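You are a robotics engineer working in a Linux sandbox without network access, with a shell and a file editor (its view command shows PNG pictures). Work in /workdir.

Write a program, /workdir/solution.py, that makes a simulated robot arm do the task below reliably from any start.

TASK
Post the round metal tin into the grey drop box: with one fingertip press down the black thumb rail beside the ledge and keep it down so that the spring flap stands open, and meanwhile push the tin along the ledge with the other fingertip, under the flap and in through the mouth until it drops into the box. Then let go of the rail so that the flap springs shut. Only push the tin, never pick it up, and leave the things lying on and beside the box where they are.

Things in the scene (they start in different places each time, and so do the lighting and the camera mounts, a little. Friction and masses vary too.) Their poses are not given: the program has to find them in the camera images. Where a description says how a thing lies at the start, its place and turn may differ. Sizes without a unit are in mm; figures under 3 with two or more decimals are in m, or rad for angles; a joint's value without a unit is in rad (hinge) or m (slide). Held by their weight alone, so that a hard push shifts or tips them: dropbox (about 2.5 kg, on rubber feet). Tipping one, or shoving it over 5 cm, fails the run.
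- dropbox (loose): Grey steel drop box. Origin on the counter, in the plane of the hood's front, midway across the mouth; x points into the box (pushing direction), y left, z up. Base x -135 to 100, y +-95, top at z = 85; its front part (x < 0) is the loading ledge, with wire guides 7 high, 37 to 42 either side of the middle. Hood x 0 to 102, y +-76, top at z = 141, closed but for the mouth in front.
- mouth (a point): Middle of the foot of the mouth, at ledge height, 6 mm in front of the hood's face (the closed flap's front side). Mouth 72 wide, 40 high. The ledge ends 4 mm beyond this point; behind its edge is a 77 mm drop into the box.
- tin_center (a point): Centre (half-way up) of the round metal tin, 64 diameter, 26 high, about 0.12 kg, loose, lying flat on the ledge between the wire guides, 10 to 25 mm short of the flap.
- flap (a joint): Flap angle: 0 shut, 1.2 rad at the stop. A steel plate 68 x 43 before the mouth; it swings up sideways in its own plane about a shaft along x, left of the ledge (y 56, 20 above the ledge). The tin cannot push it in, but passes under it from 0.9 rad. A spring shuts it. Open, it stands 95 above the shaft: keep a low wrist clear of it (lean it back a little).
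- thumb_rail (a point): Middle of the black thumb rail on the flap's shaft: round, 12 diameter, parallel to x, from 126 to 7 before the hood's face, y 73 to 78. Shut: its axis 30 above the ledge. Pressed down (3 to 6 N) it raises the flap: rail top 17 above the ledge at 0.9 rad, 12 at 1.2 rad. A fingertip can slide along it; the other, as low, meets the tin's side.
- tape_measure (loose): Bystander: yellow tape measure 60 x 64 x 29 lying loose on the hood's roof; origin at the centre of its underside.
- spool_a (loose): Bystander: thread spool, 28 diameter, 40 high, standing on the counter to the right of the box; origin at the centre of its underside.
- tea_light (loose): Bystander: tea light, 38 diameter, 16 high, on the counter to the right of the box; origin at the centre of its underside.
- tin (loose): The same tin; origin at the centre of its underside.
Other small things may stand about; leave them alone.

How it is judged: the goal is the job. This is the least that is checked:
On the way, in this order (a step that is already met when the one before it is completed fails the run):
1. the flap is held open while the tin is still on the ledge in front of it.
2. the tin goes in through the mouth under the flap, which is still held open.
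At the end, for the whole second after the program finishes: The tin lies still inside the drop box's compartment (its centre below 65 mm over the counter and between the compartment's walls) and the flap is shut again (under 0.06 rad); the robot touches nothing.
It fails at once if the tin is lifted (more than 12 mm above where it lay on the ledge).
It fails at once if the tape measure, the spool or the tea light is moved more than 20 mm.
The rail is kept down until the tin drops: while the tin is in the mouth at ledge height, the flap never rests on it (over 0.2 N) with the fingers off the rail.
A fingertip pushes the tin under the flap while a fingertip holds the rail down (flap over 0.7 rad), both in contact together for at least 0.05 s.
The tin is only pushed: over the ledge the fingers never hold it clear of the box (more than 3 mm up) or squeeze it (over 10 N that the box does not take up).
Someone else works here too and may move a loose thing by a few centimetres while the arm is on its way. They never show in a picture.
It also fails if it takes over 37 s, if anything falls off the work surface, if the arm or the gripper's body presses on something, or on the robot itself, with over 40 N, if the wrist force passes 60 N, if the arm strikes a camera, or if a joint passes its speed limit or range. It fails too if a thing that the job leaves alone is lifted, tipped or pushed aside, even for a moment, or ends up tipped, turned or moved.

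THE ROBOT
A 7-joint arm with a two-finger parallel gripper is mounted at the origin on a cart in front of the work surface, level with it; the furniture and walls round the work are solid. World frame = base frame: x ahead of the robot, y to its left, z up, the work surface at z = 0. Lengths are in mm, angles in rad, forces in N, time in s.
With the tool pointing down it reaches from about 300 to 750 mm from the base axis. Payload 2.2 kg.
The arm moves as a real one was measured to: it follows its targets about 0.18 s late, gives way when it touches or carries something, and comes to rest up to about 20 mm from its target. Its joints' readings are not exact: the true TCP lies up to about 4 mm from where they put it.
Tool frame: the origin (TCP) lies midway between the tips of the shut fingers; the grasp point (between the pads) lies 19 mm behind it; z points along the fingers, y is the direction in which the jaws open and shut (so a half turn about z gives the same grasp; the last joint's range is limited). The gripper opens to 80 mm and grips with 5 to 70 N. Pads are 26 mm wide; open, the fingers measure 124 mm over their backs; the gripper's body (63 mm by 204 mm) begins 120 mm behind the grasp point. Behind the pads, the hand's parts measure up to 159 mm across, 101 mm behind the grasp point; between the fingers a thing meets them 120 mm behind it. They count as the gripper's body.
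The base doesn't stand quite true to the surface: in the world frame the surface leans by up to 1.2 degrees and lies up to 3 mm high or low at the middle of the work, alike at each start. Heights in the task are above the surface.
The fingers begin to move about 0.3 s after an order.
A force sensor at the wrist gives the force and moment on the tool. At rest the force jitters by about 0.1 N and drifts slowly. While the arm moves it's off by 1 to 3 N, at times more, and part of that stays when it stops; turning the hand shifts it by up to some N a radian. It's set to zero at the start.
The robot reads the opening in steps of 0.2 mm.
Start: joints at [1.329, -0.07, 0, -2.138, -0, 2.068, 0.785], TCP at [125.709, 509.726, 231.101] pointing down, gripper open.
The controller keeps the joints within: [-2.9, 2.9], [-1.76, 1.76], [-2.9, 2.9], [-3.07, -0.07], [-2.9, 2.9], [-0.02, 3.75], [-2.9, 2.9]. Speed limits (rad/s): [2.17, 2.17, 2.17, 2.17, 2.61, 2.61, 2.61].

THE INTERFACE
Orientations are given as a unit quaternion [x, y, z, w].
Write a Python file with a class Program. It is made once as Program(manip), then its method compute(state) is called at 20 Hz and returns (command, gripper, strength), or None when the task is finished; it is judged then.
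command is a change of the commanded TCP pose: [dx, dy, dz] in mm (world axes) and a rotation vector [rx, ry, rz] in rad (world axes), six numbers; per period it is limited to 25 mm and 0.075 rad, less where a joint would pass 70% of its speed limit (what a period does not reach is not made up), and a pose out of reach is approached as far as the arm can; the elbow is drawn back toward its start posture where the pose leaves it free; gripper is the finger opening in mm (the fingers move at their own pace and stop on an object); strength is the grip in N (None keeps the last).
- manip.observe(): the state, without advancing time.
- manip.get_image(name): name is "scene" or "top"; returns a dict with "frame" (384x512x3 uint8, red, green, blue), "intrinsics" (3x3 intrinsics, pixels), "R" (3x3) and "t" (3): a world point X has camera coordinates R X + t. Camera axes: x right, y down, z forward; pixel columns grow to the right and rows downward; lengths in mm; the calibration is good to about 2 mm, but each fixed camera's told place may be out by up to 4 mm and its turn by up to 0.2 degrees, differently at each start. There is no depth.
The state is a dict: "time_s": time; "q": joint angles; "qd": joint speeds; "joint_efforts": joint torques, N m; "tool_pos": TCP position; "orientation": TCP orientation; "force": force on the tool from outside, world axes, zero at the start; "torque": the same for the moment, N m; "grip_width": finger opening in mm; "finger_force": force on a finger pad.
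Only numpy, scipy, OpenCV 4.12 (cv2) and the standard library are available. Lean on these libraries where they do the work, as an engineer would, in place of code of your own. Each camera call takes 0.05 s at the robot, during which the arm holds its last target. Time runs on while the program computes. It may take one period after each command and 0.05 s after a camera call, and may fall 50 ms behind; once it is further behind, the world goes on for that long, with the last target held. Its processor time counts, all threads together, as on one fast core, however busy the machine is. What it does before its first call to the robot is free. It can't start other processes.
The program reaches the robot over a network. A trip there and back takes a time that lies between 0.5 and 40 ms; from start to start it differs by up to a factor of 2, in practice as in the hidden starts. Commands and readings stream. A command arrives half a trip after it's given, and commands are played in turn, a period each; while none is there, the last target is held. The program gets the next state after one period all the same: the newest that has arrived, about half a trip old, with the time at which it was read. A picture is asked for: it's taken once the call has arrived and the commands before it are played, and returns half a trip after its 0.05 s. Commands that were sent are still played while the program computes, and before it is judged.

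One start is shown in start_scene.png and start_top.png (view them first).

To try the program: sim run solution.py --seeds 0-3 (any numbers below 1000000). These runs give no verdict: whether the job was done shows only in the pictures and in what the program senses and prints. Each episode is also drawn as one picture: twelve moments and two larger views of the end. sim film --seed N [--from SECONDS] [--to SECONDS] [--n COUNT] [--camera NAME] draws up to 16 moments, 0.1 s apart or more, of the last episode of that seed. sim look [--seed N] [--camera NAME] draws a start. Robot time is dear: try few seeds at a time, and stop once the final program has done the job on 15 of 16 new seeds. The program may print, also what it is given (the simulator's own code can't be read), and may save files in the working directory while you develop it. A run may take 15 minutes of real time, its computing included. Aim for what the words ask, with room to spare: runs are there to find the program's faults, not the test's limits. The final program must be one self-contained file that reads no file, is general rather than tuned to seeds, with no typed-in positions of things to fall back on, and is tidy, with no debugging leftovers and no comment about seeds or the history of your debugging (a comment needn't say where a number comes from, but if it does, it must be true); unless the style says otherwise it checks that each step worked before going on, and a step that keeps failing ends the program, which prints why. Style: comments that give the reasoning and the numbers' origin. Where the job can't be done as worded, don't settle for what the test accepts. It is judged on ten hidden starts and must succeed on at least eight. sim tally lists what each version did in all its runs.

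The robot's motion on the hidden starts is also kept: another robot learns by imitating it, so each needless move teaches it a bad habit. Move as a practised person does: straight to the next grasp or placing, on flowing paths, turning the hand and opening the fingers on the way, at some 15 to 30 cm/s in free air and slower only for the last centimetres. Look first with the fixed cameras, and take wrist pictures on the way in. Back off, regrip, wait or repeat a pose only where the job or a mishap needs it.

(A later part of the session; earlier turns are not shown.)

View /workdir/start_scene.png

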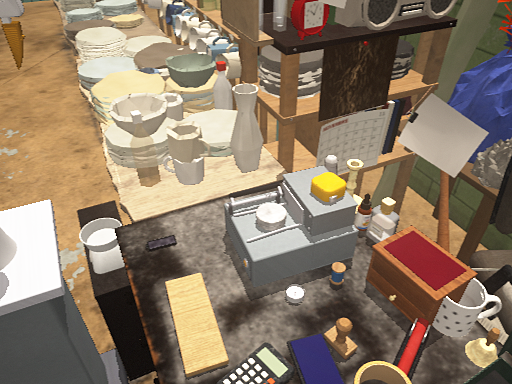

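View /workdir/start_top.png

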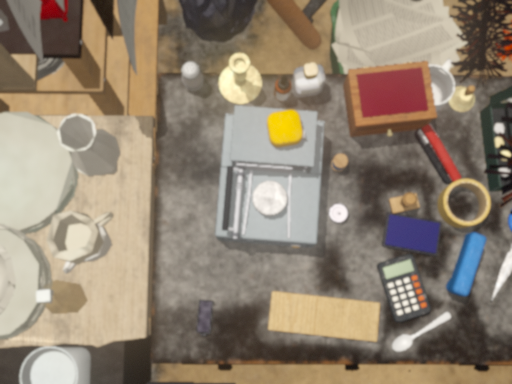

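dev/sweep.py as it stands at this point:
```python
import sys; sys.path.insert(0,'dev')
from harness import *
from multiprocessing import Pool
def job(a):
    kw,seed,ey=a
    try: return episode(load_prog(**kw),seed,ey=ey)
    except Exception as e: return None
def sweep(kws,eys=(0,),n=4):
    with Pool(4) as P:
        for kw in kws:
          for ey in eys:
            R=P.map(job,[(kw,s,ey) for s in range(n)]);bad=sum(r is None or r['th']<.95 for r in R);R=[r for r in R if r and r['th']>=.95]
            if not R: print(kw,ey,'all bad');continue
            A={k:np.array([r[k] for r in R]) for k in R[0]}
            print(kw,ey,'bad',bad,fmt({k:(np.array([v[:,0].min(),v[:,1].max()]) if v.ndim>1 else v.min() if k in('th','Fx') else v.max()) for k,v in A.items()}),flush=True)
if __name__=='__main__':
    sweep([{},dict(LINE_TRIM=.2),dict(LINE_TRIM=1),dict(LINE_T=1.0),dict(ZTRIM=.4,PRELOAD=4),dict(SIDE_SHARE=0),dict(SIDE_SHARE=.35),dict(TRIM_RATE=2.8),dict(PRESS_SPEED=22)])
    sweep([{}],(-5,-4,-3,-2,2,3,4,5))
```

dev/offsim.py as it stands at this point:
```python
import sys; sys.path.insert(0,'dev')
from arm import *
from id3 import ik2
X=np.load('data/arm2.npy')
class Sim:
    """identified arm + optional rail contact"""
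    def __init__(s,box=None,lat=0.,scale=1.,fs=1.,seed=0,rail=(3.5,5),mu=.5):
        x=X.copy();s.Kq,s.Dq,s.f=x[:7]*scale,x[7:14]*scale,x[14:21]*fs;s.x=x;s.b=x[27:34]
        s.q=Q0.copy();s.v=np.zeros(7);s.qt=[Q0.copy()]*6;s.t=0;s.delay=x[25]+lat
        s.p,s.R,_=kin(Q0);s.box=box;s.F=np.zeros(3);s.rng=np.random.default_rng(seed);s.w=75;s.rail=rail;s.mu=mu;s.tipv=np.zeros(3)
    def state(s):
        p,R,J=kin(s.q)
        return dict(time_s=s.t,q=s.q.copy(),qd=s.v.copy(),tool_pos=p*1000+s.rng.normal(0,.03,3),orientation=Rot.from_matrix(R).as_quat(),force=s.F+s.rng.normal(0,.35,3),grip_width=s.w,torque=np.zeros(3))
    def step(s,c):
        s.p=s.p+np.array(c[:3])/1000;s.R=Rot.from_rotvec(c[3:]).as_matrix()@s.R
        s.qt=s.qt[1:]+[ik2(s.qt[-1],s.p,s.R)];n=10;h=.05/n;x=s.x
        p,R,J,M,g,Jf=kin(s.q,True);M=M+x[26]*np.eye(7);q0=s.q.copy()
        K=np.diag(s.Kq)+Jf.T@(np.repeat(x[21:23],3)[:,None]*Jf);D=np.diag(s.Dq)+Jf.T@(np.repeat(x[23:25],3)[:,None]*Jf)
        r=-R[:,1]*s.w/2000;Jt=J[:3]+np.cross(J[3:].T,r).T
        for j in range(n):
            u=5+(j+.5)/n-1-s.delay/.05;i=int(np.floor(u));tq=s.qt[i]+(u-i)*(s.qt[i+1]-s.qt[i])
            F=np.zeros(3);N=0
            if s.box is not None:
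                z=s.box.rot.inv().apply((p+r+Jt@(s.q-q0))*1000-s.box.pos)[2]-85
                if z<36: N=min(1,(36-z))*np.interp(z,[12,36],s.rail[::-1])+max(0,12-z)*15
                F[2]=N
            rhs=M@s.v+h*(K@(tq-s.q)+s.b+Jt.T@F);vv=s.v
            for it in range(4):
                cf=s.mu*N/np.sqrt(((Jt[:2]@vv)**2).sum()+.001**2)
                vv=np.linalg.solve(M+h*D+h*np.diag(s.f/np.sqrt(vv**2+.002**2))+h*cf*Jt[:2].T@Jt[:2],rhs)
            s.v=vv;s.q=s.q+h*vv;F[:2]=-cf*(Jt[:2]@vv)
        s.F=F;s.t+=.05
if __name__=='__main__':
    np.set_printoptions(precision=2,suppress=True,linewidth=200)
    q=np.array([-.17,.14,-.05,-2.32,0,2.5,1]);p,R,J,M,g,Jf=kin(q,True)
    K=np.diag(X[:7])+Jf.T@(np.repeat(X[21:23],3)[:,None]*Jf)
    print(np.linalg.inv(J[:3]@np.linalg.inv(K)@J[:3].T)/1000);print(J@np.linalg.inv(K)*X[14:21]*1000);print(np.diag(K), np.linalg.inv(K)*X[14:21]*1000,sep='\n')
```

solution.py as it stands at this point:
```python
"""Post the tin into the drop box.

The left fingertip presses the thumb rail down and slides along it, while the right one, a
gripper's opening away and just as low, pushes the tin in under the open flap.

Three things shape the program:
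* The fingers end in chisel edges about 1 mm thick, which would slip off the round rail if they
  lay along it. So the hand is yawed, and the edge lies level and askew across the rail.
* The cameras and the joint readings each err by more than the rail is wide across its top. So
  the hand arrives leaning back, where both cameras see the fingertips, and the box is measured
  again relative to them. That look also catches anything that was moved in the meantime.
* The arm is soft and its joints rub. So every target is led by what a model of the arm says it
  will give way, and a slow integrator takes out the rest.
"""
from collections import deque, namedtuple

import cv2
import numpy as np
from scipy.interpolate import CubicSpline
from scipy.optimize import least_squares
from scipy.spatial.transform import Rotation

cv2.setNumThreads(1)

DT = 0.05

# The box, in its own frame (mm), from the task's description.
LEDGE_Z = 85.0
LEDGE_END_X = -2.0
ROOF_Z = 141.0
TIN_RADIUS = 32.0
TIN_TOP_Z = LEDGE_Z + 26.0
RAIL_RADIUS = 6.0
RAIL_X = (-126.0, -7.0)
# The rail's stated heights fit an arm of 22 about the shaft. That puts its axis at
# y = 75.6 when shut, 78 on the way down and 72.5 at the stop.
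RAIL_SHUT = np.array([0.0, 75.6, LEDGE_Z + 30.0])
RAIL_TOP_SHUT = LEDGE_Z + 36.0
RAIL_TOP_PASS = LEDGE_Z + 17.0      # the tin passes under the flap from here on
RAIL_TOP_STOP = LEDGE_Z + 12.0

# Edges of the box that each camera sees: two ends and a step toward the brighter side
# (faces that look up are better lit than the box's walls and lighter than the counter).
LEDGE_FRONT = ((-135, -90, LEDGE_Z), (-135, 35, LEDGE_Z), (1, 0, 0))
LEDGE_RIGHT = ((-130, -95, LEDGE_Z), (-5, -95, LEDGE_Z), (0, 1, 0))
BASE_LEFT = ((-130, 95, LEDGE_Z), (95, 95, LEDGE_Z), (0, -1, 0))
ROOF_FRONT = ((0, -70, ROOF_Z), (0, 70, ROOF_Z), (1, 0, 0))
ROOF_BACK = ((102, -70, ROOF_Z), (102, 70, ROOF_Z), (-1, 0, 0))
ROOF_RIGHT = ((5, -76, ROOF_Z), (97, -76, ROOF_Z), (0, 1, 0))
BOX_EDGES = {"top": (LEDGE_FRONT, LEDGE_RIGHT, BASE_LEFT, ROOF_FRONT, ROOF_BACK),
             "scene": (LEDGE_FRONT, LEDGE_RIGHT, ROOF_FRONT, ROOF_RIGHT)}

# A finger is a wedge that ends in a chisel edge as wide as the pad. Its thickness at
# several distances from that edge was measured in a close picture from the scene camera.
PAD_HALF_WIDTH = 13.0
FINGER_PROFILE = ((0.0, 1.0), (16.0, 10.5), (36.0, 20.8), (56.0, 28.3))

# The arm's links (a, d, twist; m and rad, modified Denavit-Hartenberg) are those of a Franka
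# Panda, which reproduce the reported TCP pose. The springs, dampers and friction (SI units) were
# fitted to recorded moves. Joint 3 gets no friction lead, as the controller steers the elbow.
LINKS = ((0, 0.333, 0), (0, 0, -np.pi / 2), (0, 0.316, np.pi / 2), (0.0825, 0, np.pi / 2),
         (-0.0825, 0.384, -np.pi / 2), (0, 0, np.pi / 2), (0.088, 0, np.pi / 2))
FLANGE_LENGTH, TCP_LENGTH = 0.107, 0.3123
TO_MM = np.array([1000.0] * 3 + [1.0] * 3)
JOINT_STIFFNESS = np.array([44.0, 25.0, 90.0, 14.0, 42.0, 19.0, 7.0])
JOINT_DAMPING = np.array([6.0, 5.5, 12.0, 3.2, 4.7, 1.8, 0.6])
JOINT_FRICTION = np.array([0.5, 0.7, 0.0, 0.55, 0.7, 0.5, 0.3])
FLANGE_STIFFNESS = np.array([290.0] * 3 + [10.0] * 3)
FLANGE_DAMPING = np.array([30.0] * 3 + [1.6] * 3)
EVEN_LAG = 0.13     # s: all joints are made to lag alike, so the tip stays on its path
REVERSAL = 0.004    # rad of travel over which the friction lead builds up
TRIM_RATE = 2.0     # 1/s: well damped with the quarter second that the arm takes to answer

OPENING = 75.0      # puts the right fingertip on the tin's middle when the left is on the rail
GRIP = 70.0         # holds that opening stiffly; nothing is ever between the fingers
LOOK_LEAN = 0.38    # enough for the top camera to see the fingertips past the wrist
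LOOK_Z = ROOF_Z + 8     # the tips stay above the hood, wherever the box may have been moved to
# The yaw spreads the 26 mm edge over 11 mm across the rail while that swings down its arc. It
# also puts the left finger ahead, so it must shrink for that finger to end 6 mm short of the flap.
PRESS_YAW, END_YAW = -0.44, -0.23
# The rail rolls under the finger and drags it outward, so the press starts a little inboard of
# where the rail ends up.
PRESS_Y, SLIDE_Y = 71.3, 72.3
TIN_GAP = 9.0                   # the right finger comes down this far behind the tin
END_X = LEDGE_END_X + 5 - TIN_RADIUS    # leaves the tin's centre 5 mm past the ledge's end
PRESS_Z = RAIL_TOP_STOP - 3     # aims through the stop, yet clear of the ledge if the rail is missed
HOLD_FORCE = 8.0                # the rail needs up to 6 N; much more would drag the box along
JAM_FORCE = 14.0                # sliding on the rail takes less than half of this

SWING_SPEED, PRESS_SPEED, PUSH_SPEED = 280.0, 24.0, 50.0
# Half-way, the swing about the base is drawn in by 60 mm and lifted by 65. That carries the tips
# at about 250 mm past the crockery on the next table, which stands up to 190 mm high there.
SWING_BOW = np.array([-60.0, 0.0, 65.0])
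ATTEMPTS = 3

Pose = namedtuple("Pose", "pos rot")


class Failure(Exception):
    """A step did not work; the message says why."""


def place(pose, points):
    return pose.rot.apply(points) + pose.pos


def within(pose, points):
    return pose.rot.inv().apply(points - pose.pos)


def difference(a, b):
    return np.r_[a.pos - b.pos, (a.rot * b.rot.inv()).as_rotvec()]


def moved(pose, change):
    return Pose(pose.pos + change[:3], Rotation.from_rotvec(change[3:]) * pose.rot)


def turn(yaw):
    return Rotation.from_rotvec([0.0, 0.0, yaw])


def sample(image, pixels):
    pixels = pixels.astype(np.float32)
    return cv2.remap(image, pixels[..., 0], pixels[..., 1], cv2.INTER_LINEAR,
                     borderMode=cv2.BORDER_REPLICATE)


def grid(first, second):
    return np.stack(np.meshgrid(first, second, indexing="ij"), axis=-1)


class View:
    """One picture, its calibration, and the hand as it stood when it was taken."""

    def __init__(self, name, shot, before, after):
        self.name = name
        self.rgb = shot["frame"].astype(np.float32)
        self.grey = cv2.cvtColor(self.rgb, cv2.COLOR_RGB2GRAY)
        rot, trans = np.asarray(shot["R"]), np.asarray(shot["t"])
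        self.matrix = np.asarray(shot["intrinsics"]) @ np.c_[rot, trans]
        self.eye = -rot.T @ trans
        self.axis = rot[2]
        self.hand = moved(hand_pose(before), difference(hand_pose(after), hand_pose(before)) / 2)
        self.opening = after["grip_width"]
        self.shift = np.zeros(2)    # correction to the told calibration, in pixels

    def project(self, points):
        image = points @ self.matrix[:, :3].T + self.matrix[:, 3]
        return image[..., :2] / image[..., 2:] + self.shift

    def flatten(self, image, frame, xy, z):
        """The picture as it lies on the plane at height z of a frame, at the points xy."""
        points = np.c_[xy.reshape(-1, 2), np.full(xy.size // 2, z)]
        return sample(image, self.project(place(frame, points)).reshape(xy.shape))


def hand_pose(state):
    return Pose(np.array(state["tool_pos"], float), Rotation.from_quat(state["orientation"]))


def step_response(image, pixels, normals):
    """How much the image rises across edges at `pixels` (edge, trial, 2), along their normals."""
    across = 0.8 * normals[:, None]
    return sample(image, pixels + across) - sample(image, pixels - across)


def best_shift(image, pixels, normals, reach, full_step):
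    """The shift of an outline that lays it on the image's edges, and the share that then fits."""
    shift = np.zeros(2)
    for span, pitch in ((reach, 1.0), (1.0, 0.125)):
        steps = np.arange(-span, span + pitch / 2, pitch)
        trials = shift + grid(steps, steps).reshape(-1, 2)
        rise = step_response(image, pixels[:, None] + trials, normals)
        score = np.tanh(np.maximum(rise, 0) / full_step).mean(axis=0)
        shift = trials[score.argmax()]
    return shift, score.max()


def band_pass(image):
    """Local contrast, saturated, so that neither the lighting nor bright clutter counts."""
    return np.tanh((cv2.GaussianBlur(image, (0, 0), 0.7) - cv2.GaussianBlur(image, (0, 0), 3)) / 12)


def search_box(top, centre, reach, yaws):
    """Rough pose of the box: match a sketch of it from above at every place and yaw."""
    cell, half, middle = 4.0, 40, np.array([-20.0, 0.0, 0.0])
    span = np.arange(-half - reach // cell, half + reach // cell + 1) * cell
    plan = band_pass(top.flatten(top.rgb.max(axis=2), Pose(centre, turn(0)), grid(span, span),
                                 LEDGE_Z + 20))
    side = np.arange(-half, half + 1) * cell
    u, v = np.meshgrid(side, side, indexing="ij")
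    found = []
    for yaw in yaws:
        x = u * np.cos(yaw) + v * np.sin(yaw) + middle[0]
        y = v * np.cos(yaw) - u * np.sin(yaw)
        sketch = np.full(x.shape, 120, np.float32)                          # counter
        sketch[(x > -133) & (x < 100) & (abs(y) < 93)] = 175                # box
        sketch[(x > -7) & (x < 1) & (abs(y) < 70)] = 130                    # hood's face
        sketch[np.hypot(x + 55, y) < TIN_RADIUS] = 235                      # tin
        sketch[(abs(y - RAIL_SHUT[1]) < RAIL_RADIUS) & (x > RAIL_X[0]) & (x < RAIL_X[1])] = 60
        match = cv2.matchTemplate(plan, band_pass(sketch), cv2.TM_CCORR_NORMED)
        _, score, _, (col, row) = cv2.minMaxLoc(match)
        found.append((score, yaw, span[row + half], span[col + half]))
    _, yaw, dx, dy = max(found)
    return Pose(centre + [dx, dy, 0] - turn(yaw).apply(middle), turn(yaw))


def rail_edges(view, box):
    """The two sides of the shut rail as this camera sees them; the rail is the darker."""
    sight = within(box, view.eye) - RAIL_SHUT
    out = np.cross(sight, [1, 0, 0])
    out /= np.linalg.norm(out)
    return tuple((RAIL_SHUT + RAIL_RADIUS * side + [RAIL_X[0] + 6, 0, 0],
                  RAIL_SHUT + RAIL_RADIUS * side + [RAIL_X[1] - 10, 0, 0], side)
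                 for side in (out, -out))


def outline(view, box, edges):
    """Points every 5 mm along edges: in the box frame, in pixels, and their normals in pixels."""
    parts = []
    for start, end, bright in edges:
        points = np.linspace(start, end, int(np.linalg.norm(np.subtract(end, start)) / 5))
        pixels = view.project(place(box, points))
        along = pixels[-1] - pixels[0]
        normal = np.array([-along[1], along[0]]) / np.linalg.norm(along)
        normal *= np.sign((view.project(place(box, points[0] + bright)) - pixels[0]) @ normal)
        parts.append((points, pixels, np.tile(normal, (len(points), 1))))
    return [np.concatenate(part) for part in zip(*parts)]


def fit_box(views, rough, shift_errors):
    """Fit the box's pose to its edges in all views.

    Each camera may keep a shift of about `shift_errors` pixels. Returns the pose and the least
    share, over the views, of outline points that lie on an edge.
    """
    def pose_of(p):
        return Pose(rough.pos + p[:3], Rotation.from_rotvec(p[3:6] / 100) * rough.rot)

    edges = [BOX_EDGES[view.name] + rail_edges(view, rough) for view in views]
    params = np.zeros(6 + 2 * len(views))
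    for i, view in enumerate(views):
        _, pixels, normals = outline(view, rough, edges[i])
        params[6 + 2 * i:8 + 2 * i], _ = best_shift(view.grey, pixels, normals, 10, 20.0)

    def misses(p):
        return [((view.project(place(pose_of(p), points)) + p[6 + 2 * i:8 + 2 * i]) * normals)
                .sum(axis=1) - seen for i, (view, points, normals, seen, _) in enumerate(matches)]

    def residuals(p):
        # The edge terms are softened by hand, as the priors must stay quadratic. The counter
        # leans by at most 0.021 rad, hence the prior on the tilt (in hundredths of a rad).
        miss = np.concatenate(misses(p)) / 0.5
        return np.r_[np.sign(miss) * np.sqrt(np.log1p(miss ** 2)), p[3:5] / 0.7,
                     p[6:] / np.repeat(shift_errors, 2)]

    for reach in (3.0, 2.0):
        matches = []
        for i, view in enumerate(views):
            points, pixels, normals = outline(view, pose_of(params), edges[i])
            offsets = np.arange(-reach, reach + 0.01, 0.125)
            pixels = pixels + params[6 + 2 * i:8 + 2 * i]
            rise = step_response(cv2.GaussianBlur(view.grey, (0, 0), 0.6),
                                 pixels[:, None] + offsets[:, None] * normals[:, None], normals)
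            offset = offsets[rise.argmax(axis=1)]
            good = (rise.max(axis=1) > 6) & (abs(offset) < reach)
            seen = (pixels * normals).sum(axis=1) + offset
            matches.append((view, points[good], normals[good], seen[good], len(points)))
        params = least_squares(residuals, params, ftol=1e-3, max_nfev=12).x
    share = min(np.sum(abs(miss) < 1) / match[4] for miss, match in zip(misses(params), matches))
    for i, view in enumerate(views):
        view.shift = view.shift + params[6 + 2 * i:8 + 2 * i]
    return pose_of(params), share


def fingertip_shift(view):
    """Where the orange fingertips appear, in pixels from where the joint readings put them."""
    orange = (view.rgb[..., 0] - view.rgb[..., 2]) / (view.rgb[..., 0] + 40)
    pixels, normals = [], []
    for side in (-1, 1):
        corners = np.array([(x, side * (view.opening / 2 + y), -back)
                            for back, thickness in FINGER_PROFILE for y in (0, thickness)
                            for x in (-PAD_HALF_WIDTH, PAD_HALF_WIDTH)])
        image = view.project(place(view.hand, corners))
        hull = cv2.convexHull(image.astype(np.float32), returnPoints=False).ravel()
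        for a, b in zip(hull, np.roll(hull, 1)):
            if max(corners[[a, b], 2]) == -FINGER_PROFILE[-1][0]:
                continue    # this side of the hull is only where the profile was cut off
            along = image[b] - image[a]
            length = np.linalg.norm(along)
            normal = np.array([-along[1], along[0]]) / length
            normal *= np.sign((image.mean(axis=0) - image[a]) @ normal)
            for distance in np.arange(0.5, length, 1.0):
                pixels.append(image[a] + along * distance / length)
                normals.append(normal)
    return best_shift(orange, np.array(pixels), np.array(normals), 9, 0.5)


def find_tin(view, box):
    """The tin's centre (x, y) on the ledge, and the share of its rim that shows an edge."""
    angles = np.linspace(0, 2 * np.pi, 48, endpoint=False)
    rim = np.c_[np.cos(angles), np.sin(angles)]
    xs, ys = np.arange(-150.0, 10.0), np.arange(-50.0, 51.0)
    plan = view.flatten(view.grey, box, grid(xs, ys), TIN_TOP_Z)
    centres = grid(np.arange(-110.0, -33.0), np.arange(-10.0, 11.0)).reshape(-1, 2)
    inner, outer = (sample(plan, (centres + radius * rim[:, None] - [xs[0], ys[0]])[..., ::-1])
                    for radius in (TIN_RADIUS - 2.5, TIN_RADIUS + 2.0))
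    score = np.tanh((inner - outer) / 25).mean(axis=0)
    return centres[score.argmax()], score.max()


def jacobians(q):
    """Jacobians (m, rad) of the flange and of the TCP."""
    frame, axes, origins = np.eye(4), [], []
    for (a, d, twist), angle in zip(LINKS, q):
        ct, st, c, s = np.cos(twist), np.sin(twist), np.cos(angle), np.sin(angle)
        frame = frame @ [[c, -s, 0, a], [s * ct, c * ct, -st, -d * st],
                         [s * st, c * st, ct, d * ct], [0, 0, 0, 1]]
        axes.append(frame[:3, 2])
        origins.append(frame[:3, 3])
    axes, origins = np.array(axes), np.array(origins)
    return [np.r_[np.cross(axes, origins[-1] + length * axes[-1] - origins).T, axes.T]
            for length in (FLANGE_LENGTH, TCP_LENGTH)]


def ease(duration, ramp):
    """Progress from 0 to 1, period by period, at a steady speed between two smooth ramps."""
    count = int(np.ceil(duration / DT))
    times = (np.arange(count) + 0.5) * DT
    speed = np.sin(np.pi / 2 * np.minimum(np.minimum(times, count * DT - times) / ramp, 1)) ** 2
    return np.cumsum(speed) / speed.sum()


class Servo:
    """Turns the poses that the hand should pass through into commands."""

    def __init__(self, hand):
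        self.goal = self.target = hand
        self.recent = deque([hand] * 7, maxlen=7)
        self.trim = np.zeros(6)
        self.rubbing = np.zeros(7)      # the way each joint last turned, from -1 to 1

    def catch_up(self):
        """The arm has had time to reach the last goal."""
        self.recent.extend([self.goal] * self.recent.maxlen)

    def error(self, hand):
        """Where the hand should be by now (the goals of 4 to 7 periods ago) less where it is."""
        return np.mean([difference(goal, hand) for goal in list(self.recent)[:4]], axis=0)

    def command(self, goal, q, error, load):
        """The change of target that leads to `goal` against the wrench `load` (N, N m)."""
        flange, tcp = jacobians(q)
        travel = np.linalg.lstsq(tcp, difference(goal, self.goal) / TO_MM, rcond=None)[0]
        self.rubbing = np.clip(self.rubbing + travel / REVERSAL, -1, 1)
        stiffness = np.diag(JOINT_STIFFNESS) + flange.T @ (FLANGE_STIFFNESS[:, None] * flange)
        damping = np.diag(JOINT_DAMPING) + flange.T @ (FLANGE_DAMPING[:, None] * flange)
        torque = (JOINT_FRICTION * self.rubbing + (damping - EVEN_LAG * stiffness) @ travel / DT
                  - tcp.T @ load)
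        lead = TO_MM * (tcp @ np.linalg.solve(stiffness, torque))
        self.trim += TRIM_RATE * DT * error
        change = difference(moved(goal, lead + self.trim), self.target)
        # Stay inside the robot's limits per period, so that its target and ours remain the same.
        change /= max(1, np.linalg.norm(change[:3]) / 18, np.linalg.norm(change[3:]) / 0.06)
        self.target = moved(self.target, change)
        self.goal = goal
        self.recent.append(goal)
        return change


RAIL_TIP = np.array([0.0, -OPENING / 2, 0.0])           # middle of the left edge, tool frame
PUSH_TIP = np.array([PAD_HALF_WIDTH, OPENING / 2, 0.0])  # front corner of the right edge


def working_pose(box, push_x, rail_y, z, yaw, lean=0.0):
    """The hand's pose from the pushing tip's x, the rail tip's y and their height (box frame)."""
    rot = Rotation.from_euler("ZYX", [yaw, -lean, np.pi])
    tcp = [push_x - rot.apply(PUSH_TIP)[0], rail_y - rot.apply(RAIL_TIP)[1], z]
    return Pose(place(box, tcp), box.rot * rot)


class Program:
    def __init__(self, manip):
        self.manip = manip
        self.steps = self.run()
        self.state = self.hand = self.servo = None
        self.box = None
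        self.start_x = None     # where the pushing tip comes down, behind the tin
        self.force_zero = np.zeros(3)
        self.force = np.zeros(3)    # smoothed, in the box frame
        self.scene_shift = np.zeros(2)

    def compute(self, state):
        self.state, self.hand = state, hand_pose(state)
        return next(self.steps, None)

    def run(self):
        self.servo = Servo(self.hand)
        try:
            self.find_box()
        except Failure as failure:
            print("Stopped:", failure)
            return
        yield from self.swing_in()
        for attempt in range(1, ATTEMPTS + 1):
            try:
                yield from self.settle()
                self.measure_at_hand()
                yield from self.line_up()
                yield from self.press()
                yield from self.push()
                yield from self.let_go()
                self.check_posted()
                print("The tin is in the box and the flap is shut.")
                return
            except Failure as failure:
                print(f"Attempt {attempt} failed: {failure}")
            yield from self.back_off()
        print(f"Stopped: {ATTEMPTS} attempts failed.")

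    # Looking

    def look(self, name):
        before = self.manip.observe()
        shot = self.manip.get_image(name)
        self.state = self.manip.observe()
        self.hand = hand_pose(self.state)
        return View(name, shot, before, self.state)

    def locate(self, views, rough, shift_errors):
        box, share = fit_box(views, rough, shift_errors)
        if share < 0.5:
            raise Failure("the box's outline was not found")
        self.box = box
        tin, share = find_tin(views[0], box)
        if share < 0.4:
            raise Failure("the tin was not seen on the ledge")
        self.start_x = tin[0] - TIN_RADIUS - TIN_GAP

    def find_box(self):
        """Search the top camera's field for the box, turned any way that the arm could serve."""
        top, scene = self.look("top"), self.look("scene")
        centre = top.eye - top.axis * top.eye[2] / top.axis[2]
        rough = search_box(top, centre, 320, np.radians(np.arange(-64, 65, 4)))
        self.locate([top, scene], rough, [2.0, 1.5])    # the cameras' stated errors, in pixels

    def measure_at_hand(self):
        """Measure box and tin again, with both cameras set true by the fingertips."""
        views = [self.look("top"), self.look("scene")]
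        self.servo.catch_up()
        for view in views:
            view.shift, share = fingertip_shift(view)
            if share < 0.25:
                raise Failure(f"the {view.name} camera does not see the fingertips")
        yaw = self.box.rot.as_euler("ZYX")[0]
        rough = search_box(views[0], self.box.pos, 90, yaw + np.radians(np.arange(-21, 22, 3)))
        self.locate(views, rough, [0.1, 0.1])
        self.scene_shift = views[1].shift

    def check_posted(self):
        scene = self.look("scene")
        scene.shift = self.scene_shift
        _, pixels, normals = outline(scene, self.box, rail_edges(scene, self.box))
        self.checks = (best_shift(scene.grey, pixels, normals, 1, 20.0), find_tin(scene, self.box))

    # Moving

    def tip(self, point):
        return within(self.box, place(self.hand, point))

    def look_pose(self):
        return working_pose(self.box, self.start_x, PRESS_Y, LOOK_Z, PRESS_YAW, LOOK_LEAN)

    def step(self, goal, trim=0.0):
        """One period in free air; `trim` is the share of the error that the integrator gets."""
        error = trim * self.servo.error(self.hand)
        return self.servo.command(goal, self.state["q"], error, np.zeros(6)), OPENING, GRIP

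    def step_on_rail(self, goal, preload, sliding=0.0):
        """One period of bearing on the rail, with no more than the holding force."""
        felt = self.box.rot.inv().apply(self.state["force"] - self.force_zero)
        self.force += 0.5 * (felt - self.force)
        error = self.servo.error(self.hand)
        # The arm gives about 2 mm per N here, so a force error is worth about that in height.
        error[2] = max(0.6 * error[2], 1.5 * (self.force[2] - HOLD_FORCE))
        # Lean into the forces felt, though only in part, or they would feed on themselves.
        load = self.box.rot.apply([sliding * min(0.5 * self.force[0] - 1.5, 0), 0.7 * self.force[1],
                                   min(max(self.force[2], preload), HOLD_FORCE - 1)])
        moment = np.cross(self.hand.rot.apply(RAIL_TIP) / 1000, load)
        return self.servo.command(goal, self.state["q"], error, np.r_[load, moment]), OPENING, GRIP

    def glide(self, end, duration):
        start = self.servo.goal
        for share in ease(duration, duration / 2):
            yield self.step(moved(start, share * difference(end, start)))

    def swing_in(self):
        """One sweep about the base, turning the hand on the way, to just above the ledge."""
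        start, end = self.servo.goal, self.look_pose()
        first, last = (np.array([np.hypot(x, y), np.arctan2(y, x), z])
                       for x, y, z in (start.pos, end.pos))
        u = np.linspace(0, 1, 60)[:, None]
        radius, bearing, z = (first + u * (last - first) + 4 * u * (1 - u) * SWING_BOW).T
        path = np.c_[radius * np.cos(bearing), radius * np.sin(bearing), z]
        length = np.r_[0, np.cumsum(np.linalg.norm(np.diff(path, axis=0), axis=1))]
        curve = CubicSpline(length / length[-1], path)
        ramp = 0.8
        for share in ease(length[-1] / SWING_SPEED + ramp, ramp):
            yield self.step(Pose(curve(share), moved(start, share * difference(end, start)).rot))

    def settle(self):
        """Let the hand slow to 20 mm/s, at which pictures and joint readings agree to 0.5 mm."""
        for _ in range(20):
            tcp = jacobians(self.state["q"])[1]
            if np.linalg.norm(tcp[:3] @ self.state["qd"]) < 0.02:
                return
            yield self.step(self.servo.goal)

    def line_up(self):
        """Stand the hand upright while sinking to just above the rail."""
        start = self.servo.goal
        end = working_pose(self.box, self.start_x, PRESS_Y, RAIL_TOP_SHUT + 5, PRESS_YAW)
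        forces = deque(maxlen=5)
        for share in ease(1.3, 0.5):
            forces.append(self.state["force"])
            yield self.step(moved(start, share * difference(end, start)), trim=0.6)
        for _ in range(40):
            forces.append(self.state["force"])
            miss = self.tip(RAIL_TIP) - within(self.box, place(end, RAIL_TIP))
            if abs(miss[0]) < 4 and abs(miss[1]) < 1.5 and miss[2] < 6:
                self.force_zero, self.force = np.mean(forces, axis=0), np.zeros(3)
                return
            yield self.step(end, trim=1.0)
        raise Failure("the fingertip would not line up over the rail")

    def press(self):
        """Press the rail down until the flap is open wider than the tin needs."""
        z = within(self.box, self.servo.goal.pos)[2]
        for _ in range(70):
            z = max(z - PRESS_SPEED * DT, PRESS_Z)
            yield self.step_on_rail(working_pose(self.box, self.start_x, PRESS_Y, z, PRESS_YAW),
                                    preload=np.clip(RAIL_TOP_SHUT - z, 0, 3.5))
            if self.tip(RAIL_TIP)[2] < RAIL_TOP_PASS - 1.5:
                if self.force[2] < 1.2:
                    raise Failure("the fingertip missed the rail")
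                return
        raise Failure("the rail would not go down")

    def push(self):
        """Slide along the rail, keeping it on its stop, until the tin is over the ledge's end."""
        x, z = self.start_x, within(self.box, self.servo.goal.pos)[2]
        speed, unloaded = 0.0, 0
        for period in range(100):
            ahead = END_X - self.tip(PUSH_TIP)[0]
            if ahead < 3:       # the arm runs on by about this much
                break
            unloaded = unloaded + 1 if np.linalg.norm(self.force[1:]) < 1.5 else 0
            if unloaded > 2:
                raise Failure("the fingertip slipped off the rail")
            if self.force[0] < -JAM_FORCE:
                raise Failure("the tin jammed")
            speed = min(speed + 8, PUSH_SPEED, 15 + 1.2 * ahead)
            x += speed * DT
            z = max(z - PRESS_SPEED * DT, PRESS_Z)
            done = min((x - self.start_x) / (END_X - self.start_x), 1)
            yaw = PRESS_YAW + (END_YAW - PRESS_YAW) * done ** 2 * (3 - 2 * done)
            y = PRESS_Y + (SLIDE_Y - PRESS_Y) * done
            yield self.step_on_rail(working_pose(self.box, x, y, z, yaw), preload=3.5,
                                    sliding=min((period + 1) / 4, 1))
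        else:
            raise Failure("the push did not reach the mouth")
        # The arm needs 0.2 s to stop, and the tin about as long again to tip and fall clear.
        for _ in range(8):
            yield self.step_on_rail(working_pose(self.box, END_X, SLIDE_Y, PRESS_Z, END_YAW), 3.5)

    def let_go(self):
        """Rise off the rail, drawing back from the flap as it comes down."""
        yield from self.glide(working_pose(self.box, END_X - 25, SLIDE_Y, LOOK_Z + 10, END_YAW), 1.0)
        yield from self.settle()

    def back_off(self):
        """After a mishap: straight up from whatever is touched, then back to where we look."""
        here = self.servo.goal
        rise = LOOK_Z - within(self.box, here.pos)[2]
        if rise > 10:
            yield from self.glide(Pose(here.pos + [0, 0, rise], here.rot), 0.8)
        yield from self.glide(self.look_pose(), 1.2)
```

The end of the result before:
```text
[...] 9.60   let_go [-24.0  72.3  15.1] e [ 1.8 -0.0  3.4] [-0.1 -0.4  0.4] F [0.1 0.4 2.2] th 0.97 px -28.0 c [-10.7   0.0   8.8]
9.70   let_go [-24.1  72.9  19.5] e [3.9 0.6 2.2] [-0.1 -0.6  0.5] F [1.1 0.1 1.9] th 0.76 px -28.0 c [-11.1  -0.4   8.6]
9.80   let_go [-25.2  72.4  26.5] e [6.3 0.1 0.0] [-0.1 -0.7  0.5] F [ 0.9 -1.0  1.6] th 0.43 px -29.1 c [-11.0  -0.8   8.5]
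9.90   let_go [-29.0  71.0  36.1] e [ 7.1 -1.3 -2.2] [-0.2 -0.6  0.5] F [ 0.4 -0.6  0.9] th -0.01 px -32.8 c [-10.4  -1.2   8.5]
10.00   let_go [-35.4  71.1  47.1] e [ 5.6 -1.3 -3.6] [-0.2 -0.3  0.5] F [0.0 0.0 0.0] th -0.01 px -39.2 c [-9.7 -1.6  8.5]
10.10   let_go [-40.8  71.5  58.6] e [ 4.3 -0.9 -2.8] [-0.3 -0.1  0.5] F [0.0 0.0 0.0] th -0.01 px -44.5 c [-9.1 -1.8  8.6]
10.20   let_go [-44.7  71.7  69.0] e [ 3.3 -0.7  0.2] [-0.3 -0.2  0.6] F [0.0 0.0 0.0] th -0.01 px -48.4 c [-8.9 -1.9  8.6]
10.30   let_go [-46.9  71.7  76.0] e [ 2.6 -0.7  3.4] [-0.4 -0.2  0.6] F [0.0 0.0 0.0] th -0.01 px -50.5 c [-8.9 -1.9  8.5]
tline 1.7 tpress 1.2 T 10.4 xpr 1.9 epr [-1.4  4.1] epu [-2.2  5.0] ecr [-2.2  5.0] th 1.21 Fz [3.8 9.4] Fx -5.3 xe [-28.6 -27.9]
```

```bash
cd /workdir; python3 - <<'E'
s=open('solution.py').read()
def R(a,b):
    global s
    assert a in s,a
    s=s.replace(a,b)
R(" Joint 3 gets no friction lead, as the controller steers the elbow.","")
R("[44.0, 25.0, 90.0, 14.0, 42.0, 19.0, 7.0]","[47.0, 29.0, 90.0, 22.0, 38.0, 26.0, 8.0]")
R("[6.0, 5.5, 12.0, 3.2, 4.7, 1.8, 0.6]","[6.1, 6.7, 5.8, 4.4, 3.5, 2.2, 0.6]")
R("JOINT_FRICTION = np.array([0.5, 0.7, 0.0, 0.55, 0.7, 0.5, 0.3])","JOINT_FRICTION = np.array([0.6, 0.85, 0.8, 0.8, 0.8, 0.75, 0.43])\nJOINT_BIAS = np.array([-0.4, 1.5, 0.55, -0.55, -0.25, -0.05, -0.1])")
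R("[290.0] * 3 + [10.0] * 3","[380.0] * 3 + [16.5] * 3");R("[30.0] * 3 + [1.6] * 3","[36.0] * 3 + [2.2] * 3")
R("EVEN_LAG = 0.13 ","ELBOW_PULL = 0.033 * np.array([0, 1, 1, 1, 1, 1, 0])\nEVEN_LAG = 0.13 ")
R("def __init__(self, hand):\n","def __init__(self, hand, q):\n        self.start_q = np.array(q)\n")
R("Servo(self.hand)",'Servo(self.hand, self.state["q"])')
R("""        travel = np.linalg.lstsq(tcp, difference(goal, self.goal) / TO_MM, rcond=None)[0]
""","""        pull = ELBOW_PULL * (self.start_q - q)
        travel = pull + np.linalg.pinv(tcp) @ (difference(goal, self.goal) / TO_MM - tcp @ pull)
""")
R("                  - tcp.T @ load)","                  - JOINT_BIAS - tcp.T @ load)")
R("[hand] * 7, maxlen=7","[hand] * 8, maxlen=8");R("[:4]","[:5]");R("4 to 7","4 to 8")
open('solution.py','w').write(s)
E
OMP_NUM_THREADS=1 python3 dev/harness.py
cat > dev/sw2.py <<'E'
from sweep import *
sweep([{},dict(sub=[('0.7 * self.force[1]','0 * self.force[1]')]),dict(sub=[('0.7 * self.force[1]','.35 * self.force[1]')]),dict(REVERSAL=.002),dict(REVERSAL=.008),dict(TRIM_RATE=1.3),dict(TRIM_RATE=2.6),dict(PUSH_SPEED=35)],n=8)
E
OMP_NUM_THREADS=1 python3 dev/sw2.py
```

```text
0.35 swing_in [-589.0  642.0  147.4] e [-1.0  0.5 -0.9] [-0.1  0.1  0.2] F [0.0 0.0 0.0] th 0.00 px -512.9 c [-1.3 -6.3  4.5]
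0.75 swing_in [-553.4  628.5  154.8] e [-6.9  3.3 -1.5] [-0.2  0.1  0.7] F [0.0 0.0 0.0] th 0.00 px -477.6 c [-6.2 -4.5  4.3]
1.15 swing_in [-460.0  582.4  170.3] e [-5.3  2.8  0.8] [-0.1  0.2  1.0] F [0.0 0.0 0.0] th 0.00 px -387.9 c [-7.2 -2.9  4.3]
1.55 swing_in [-368.3  520.8  176.1] e [-5.2  3.2  1.5] [-0.0  0.3  1.0] F [0.0 0.0 0.0] th 0.00 px -304.7 c [-7.8 -0.9  4.6]
1.95 swing_in [-284.8  446.6  170.9] e [-4.9  3.7  2.0] [0.0 0.3 1.0] F [0.0 0.0 0.0] th 0.00 px -234.0 c [-7.7  1.1  5.1]
2.35 swing_in [-212.8  361.7  155.6] e [-5.1  4.2  3.0] [0.1 0.2 1.0] F [0.0 0.0 0.0] th 0.00 px -178.1 c [-7.0  3.1  5.6]
2.75 swing_in [-156.0  268.5  134.7] e [-7.7  4.8  7.0] [ 0.4 -0.1  1.1] F [0.0 0.0 0.0] th 0.00 px -139.6 c [-1.1  5.2  1.7]
3.15 swing_in [-106.7  170.1   98.9] e [-3.6  6.6  3.2] [0.1 0.2 1.0] F [0.0 0.0 0.0] th 0.00 px -109.7 c [0.9 3.4 1.3]
3.55 swing_in [-84.3  88.0  67.6] e [-5.6  2.0 -1.5] [0.1 0.2 0.6] F [0.0 0.0 0.0] th 0.00 px -102.0 c [0.7 2.4 1.2]
3.75   settle [-81.9  73.4  61.1] e [-6.4  0.2 -3.6] [0.2 0.2 0.4] F [0.0 0.0 0.0] th 0.00 px -102.1 c [0.2 2.2 1.2]
4.10  line_up [-83.4  71.1  61.4] e [-5.4  1.6 -2.9] [0.3 0.1 0.3] F [0.0 0.0 0.0] th 0.00 px -104.1 c [0.8 0.9 1.9]
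4.20  line_up [-83.1  71.4  61.6] e [-5.2  1.8 -2.6] [0.3 0.0 0.2] F [0.0 0.0 0.0] th 0.00 px -103.9 c [ 3.3 -2.6  4.0]
4.30  line_up [-82.7  71.2  62.0] e [-4.8  1.7 -2.2] [ 0.2 -0.1  0.2] F [0.0 0.0 0.0] th 0.00 px -103.5 c [ 5.3 -1.9  3.9]
4.40  line_up [-80.8  70.4  62.8] e [-3.0  0.9 -0.9] [ 0.1 -0.3 -0.0] F [0.0 0.0 0.0] th 0.00 px -101.8 c [7.1 0.8 3.6]
4.50  line_up [-78.4  69.8  63.2] e [-0.8  0.2  0.6] [-0.2 -0.4 -0.2] F [0.0 0.0 0.0] th 0.00 px -99.6 c [8.0 0.7 3.4]
4.60  line_up [-76.7  70.7  62.3] e [0.6 1.0 1.6] [-0.4 -0.5 -0.3] F [0.0 0.0 0.0] th 0.00 px -98.0 c [8.2 0.7 3.3]
4.70  line_up [-75.7  71.7  60.2] e [1.4 1.8 2.1] [-0.6 -0.6 -0.3] F [0.0 0.0 0.0] th 0.00 px -96.8 c [8.3 0.4 3.1]
4.80  line_up [-75.1  71.9  57.6] e [1.8 1.8 2.4] [-0.7 -0.7 -0.2] F [0.0 0.0 0.0] th 0.00 px -95.9 c [ 8.2 -1.4  2.9]
4.90  line_up [-74.7  71.3  54.9] e [2.0 1.0 2.6] [-0.8 -0.8 -0.2] F [0.0 0.0 0.0] th 0.00 px -95.3 c [ 7.9 -2.4  2.8]
5.00  line_up [-74.5  69.9  51.9] e [ 1.9 -0.7  2.5] [-0.9 -0.9 -0.2] F [0.0 0.0 0.0] th 0.00 px -95.0 c [ 6.7 -1.6  3.0]
5.10  line_up [-74.5  68.1  48.8] e [ 1.6 -2.7  2.2] [-0.9 -0.9 -0.2] F [0.0 0.0 0.0] th 0.00 px -95.0 c [ 4.8 -0.4  3.6]
5.20  line_up [-74.5  67.0  46.0] e [ 1.4 -4.0  1.8] [-0.8 -0.8 -0.1] F [0.0 0.0 0.0] th 0.00 px -94.8 c [3.1 1.0 4.2]
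5.30  line_up [-74.2  67.0  43.5] e [ 1.6 -4.1  1.1] [-0.6 -0.7 -0.0] F [0.0 0.0 0.0] th -0.01 px -94.4 c [2.0 1.8 4.6]
5.40  line_up [-73.9  67.7  41.6] e [ 1.8 -3.6  0.2] [-0.4 -0.6  0.0] F [0.0 0.0 0.0] th -0.01 px -94.1 c [1.5 2.0 4.8]
5.50  line_up [-73.9  68.6  40.5] e [ 1.8 -2.7 -0.5] [-0.3 -0.5  0.0] F [0.0 0.0 0.0] th -0.01 px -94.1 c [0.9 1.9 5.1]
5.60  line_up [-74.4  69.6  40.2] e [ 1.3 -1.7 -0.7] [-0.3 -0.4  0.1] F [0.0 0.0 0.0] th -0.01 px -94.5 c [0.4 1.7 5.4]
5.70    press [-74.7  70.5  40.3] e [ 1.1 -0.8 -0.6] [-0.2 -0.3  0.2] F [0.0 0.0 0.0] th -0.01 px -94.7 c [3.5 1.5 3.3]
5.80    press [-74.8  71.1  40.2] e [ 1.0 -0.2 -0.5] [-0.1 -0.2  0.2] F [0.0 0.0 0.0] th -0.01 px -94.7 c [3.9 1.0 2.7]
5.90    press [-74.8  71.6  40.0] e [1.0 0.2 0.5] [-0.1 -0.2  0.2] F [0.0 0.0 0.0] th -0.01 px -94.7 c [ 0.2  0.7 -2.2]
6.00    press [-75.1  71.8  39.1] e [0.7 0.5 1.7] [-0.0 -0.1  0.2] F [0.0 0.0 0.0] th -0.01 px -95.0 c [-2.5  0.4 -5.3]
6.10    press [-76.2  71.6  36.2] e [-0.4  0.3  1.2] [-0.0  0.1  0.2] F [0.0 0.0 0.0] th -0.01 px -96.2 c [-2.7  0.4 -5.4]
6.20    press [-76.2  72.9  33.7] e [-0.4  1.6  1.2] [0.0 0.2 0.3] F [-0.1  0.3  3.2] th 0.08 px -96.0 c [-2.6 -1.8 -5.3]
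6.30    press [-76.3  73.8  31.9] e [-0.4  2.4  1.7] [0.0 0.1 0.4] F [0.1 2.6 4.5] th 0.16 px -96.0 c [-2.7 -3.0 -5.8]
6.40    press [-76.3  74.3  30.4] e [-0.4  2.9  2.6] [0.1 0.0 0.4] F [0.1 2.4 4.1] th 0.24 px -96.0 c [-2.6 -5.0 -5.9]
6.50    press [-76.3  74.3  28.4] e [-0.4  2.9  3.0] [0.1 0.0 0.4] F [0.1 2.2 3.8] th 0.33 px -96.0 c [-2.9 -5.5 -6.7]
6.60    press [-76.6  72.8  25.6] e [-0.7  1.4  2.5] [0.1 0.0 0.2] F [0.2 2.0 3.4] th 0.47 px -96.4 c [-2.5 -4.8 -6.3]
6.70    press [-76.9  70.9  21.9] e [-1.2 -0.5  1.3] [0.0 0.0 0.1] F [0.2 1.6 3.1] th 0.63 px -97.0 c [-2.2 -4.7 -5.8]
6.80    press [-77.0  69.6  18.4] e [-1.4 -1.7  0.2] [ 0.0  0.1 -0.1] F [0.2 1.2 3.0] th 0.80 px -97.3 c [-1.9 -4.0 -5.7]
6.90     push [-77.0  69.1  15.2] e [-1.4 -2.2 -0.6] [ 0.0  0.1 -0.1] F [-0.2  0.1  3.0] th 0.96 px -97.3 c [-0.0 -2.5 -5.3]
7.00     push [-77.0  68.3  12.8] e [-1.4 -2.9 -0.6] [ 0.0  0.2 -0.2] F [-0.4 -0.3  3.3] th 1.09 px -97.4 c [ 6.9 -2.4 -3.4]
7.10     push [-76.9  67.6  10.9] e [-1.7 -3.6 -0.1] [ 0.0  0.2 -0.3] F [-1.7 -1.5  4.1] th 1.18 px -97.4 c [ 7.0  0.6 -2.1]
7.20     push [-76.5  67.4  10.2] e [-2.6 -3.8  0.7] [ 0.1  0.2 -0.3] F [-2.9 -1.1  5.2] th 1.22 px -97.1 c [ 5.6  2.0 -3.7]
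7.30     push [-73.6  69.0  10.8] e [-2.3 -2.3  1.8] [ 0.1  0.0 -0.3] F [-1.9 -1.0  3.5] th 1.20 px -93.9 c [ 6.3  2.0 -2.1]
7.40     push [-68.9  71.4  10.7] e [-1.2  0.1  1.6] [ 0.1 -0.1 -0.3] F [-2.2 -1.0  4.0] th 1.20 px -88.8 c [ 6.5  2.0 -2.0]
7.50     push [-63.9  73.3  10.5] e [-0.2  1.9  1.4] [ 0.1 -0.3 -0.4] F [-2.5 -0.8  4.4] th 1.21 px -82.9 c [ 6.6  1.4 -2.9]
7.60     push [-59.3  74.5  10.6] e [0.6 3.0 1.4] [ 0.1 -0.3 -0.5] F [-2.3 -0.5  4.0] th 1.21 px -77.2 c [ 6.2  0.6 -2.2]
7.70     push [-55.6  75.1  10.4] e [0.8 3.6 1.2] [ 0.1 -0.3 -0.5] F [-2.7 -0.3  4.6] th 1.21 px -72.0 c [ 6.3 -1.2 -2.6]
7.80     push [-52.7  75.0  10.3] e [0.3 3.4 1.2] [ 0.1 -0.3 -0.5] F [-2.7  0.1  4.4] th 1.21 px -67.5 c [ 5.4 -2.6 -3.3]
7.90     push [-49.6  74.6  10.4] e [0.1 2.9 1.3] [ 0.1 -0.3 -0.6] F [-2.5  0.4  4.2] th 1.21 px -62.7 c [ 5.2 -2.9 -3.1]
8.00     push [-46.9  73.9  10.2] e [-0.4  2.1  1.1] [ 0.1 -0.2 -0.6] F [-2.9  0.5  4.9] th 1.22 px -58.3 c [ 4.5 -4.4 -3.7]
8.10     push [-44.4  73.4  10.2] e [-1.3  1.5  1.1] [ 0.1 -0.1 -0.6] F [-2.8  0.6  4.7] th 1.22 px -54.2 c [ 4.5 -4.0 -4.4]
8.20     push [-41.6  72.7  10.2] e [-1.9  0.8  1.2] [ 0.1 -0.0 -0.6] F [-2.9  0.6  4.9] th 1.22 px -49.8 c [ 4.3 -4.1 -5.0]
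8.30     push [-38.6  72.2  10.0] e [-2.5  0.2  1.0] [ 0.1  0.0 -0.6] F [-3.3  0.4  5.5] th 1.23 px -45.6 c [ 4.6 -4.4 -5.6]
8.40     push [-35.6  71.8  10.0] e [-3.0 -0.3  0.9] [ 0.1  0.1 -0.5] F [-3.4  0.3  5.7] th 1.23 px -41.6 c [ 5.0 -4.0 -6.1]
8.50     push [-32.4  71.6   9.9] e [-3.0 -0.5  0.9] [ 0.0  0.1 -0.4] F [-3.6  0.1  6.0] th 1.23 px -37.8 c [ 4.8 -3.9 -7.3]
8.60     push [-29.5  71.4   9.7] e [-3.1 -0.8  0.7] [ 0.0  0.1 -0.3] F [-4.0  0.0  6.6] th 1.23 px -34.4 c [ 5.2 -3.2 -7.8]
8.70     push [-27.1  71.3   9.5] e [-3.5 -0.9  0.5] [-0.0  0.2 -0.3] F [-4.3 -0.0  7.2] th 1.24 px -31.9 c [-7.4 -1.8 -7.9]
8.80     push [-24.7  71.3   9.5] e [-3.6 -1.0  0.5] [-0.0  0.2 -0.2] F [-4.4 -0.1  7.4] th 1.24 px -29.5 c [ -8.6  -2.0 -10.1]
8.90     push [-24.5  71.1   9.2] e [-2.7 -1.2  0.3] [-0.1  0.2 -0.2] F [-0.7  0.2  8.1] th 1.25 px -29.2 c [ -8.0  -2.2 -10.1]
9.00     push [-24.6  71.3   9.4] e [-1.2 -1.0  0.4] [-0.1  0.1 -0.1] F [-0.3 -0.4  7.8] th 1.24 px -29.2 c [ -7.5  -0.7 -10.1]
9.10   let_go [-24.5  71.3   9.3] e [-0.1 -1.0  0.4] [-0.1  0.1 -0.1] F [-0.4 -0.1  7.7] th 1.25 px -29.1 c [-1.9 -1.2  4.5]
9.20   let_go [-24.5  71.3   9.3] e [-0.0 -1.0  0.4] [-0.1  0.0 -0.1] F [-0.6 -0.7  7.9] th 1.24 px -29.1 c [-3.8 -0.9  4.8]
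9.30   let_go [-24.2  71.6  10.8] e [ 0.3 -0.7  1.8] [-0.1 -0.1 -0.0] F [-1.6  0.3  2.7] th 1.21 px -28.7 c [-9.1  0.0  5.9]
9.40   let_go [-24.2  72.4  12.4] e [0.7 0.1 2.5] [-0.1 -0.2  0.0] F [-1.1  0.1  2.8] th 1.11 px -28.6 c [-9.8  0.2  5.5]
9.50   let_go [-24.4  73.1  14.7] e [1.8 0.8 1.6] [-0.1 -0.3  0.1] F [0.2 0.9 2.1] th 1.00 px -28.7 c [-10.3   0.3   5.2]
9.60   let_go [-24.5  73.8  19.2] e [ 4.2  1.5 -0.4] [-0.1 -0.5  0.1] F [1.1 0.3 1.8] th 0.78 px -28.8 c [-10.4   0.3   5.1]
9.70   let_go [-26.4  73.3  27.1] e [ 6.1  1.0 -2.4] [-0.1 -0.6  0.1] F [ 0.8 -0.7  1.4] th 0.41 px -30.7 c [-10.1   0.1   5.1]
9.80   let_go [-30.9  72.1  38.1] e [ 6.2 -0.2 -3.5] [-0.1 -0.5 -0.0] F [ 0.0 -0.0  0.0] th -0.01 px -35.3 c [-9.5 -0.1  5.3]
9.90   let_go [-36.9  72.0  49.7] e [ 4.8 -0.3 -3.8] [-0.0 -0.2 -0.1] F [0.0 0.0 0.0] th -0.01 px -41.4 c [-9.0 -0.3  5.5]
10.00   let_go [-41.8  72.4  61.0] e [ 3.7  0.1 -2.4] [ 0.0 -0.2 -0.1] F [0.0 0.0 0.0] th -0.01 px -46.3 c [-8.8 -0.4  5.7]
10.10   let_go [-44.9  72.5  70.0] e [3.0 0.3 0.1] [ 0.0 -0.2 -0.1] F [0.0 0.0 0.0] th -0.01 px -49.5 c [-8.7 -0.4  5.7]
10.20   let_go [-46.8  72.6  75.1] e [2.4 0.3 2.0] [-0.0 -0.3 -0.1] F [0.0 0.0 0.0] th -0.01 px -51.3 c [-8.8 -0.4  5.6]
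tline 1.6 tpress 1.2 T 10.2 xpr 1.5 epr [-2.0  3.0] epu [-3.9  3.6] ecr [-1.2  3.5] th 1.21 Fz [4.2 8.5] Fx -4.4 xe [-29.2 -28.6]
{} 0 bad 0 tline 1.6 tpress 1.3 T 10.4 xpr 2.6 epr [-2.5  4.5] epu [-4.9  3.6] ecr [-1.2  3.6] th 1.2 Fz [4.2 8.8] Fx -5.6 xe [-29.2 -27.0]
{'sub': [('0.7 * self.force[1]', '0 * self.force[1]')]} 0 bad 0 tline 1.6 tpress 1.3 T 10.4 xpr 2.6 epr [-1.5  5.2] epu [-3.2  3.1] ecr [-3.2  0.6] th 1.21 Fz [4.3 8.9] Fx -5.7 xe [-28.9 -26.9]
{'sub': [('0.7 * self.force[1]', '.35 * self.force[1]')]} 0 bad 0 tline 1.6 tpress 1.3 T 10.4 xpr 2.6 epr [-1.5  4.8] epu [-3.0  1.6] ecr [-2.2  1.6] th 1.21 Fz [4.1 8.8] Fx -5.6 xe [-28.9 -27.1]
{'REVERSAL': 0.002} 0 bad 0 tline 1.6 tpress 1.3 T 10.4 xpr 2.3 epr [-3.5  4.1] epu [-5.5  4.2] ecr [-0.9  4.2] th 1.2 Fz [3.9 8.8] Fx -5.5 xe [-29.2 -27.3]
{'REVERSAL': 0.008} 0 bad 0 tline 1.6 tpress 1.3 T 10.4 xpr 2.9 epr [-1.6  5.4] epu [-3.7  3.6] ecr [-2.5  3.6] th 1.21 Fz [4.0 8.9] Fx -5.6 xe [-29.0 -26.7]
{'TRIM_RATE': 1.3} 0 bad 0 tline 1.6 tpress 1.3 T 10.6 xpr 1.8 epr [-1.9  3.9] epu [-3.8  3.0] ecr [-0.2  2.2] th 1.2 Fz [4.2 8.6] Fx -5.1 xe [-29.2 -27.4]
{'TRIM_RATE': 2.6} 0 bad 1 tline 1.6 tpress 1.3 T 10.4 xpr 2.6 epr [-3.8  3.8] epu [-5.0  6.5] ecr [-3.6  6.3] th 1.2 Fz [3.4 9.0] Fx -5.9 xe [-29.0 -25.9]
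{'PUSH_SPEED': 35} 0 bad 0 tline 1.6 tpress 1.3 T 10.8 xpr 2.6 epr [-2.5  4.5] epu [-4.9  3.5] ecr [-1.7  3.5] th 1.21 Fz [4.4 9.1] Fx -5.8 xe [-28.9 -26.3]
```

```bash
cd /workdir; python3 - <<'E'
s=open('solution.py').read()
def R(a,b):
    global s
    assert a in s,a
    s=s.replace(a,b)
R("0.7 * self.force[1]","0.3 * self.force[1]")
R("yaw = PRESS_YAW + (END_YAW - PRESS_YAW) * done ** 2 * (3 - 2 * done)","yaw = PRESS_YAW + (END_YAW - PRESS_YAW) * done ** 3")
R("            y = PRESS_Y + (SLIDE_Y - PRESS_Y) * done\n","")
R("working_pose(self.box, x, y, z, yaw)","working_pose(self.box, x, track_y(z), z, yaw)")
R("self.start_x, PRESS_Y, z, PRESS_YAW)","self.start_x, track_y(z), z, PRESS_YAW)")
R("PRESS_Y, SLIDE_Y = 71.3, 72.3","PRESS_Y, ROLLED_Y, SLIDE_Y = 70.5, 73.5, 71.5")
R("PRESS_YAW, END_YAW = -0.44, -0.23","PRESS_YAW, END_YAW = -0.52, -0.23")
R("class Program:",'''def track_y(z):
    """Where across the rail the left fingertip belongs when it is at height z."""
    return np.interp(z, [PRESS_Z, LEDGE_Z + 22, RAIL_TOP_SHUT], [SLIDE_Y, ROLLED_Y, PRESS_Y])


class Program:''')
open('solution.py','w').write(s)
s=open('dev/offsim.py').read()
R("force=s.F+s.rng.normal(0,.35,3)","force=s.F+s.rng.normal(0,.35,3)+s.fb*np.sin(s.t*2+s.ph)")
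R("s.w=75;","s.w=75;s.fb=.6;s.ph=s.rng.uniform(0,6,3);")
open('dev/offsim.py','w').write(s)
E
cat > dev/sw2.py <<'E'
from sweep import *
sweep([{},dict(ROLLED_Y=71),dict(ROLLED_Y=75,SLIDE_Y=72.5),dict(TRIM_RATE=1.5)],n=8)
sweep([{}],(-5,-4,-3,3,4,5,6),n=8)
E
OMP_NUM_THREADS=1 python3 dev/sw2.py
```

```text
{} 0 bad 0 tline 1.6 tpress 1.3 T 10.4 xpr 2.3 epr [-1.5  3.5] epu [-3.5  3.2] ecr [-3.3  1.3] th 1.14 Fz [4.5 9.3] Fx -5.5 xe [-29.2 -25.7]
{'ROLLED_Y': 71} 0 bad 0 tline 1.6 tpress 1.3 T 10.4 xpr 2.3 epr [-1.5  4.5] epu [-3.1  2.6] ecr [-2.1  2.2] th 1.11 Fz [4.5 9.3] Fx -5.6 xe [-29.2 -26.9]
{'ROLLED_Y': 75, 'SLIDE_Y': 72.5} 0 bad 0 tline 1.6 tpress 1.4 T 10.4 xpr 2.3 epr [-1.5  2.6] epu [-3.3  2.5] ecr [-3.2  1.1] th 1.15 Fz [4.2 9.4] Fx -5.5 xe [-29.2 -25.9]
{'TRIM_RATE': 1.5} 0 bad 0 tline 1.6 tpress 1.4 T 10.6 xpr 1.6 epr [-1.5  3.5] epu [-3.1  3.1] ecr [-3.0  1.0] th 1.13 Fz [4.4 9.1] Fx -5.4 xe [-29.4 -27.1]
{} -5 bad 6 tline 1.6 tpress 1.3 T 10.2 xpr 1.8 epr [-1.7  2.0] epu [-2.3  4.0] ecr [-1.5  4.0] th 1.21 Fz [4.4 8.5] Fx -5.5 xe [-28.3 -25.6]
{} -4 bad 2 tline 1.6 tpress 1.3 T 10.4 xpr 2.4 epr [-1.6  3.4] epu [-2.1  2.2] ecr [-1.6  2.0] th 1.13 Fz [4.5 9.1] Fx -5.6 xe [-29.0 -26.6]
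{} -3 bad 0 tline 1.6 tpress 1.3 T 10.4 xpr 2.4 epr [-1.6  3.5] epu [-3.5  3.3] ecr [-3.3  1.7] th 1.14 Fz [4.5 9.2] Fx -5.6 xe [-29.1 -26.7]
{} 3 bad 0 tline 1.6 tpress 1.3 T 10.4 xpr 2.3 epr [-1.5  3.5] epu [-3.5  3.2] ecr [-3.4  1.3] th 1.14 Fz [4.4 9.3] Fx -5.5 xe [-29.3 -25.8]
{} 4 bad 0 tline 1.6 tpress 1.3 T 10.4 xpr 2.3 epr [-1.5  3.5] epu [-3.5  5.8] ecr [-3.4  5.8] th 1.14 Fz [0.8 9.4] Fx -5.4 xe [-29.2 -25.8]
{} 5 bad 1 tline 1.6 tpress 1.3 T 10.5 xpr 2.1 epr [-1.5  3.5] epu [-3.5  6.7] ecr [-3.4  6.7] th 1.05 Fz [1.0 9.3] Fx -5.2 xe [-29.1 -26.1]
{} 6 bad 4 tline 1.6 tpress 1.3 T 10.6 xpr 1.8 epr [-1.3  3.3] epu [-3.1  6.7] ecr [-3.1  6.7] th 0.97 Fz [-1.3  8.6] Fx -3.9 xe [-29.0 -27.1]
```

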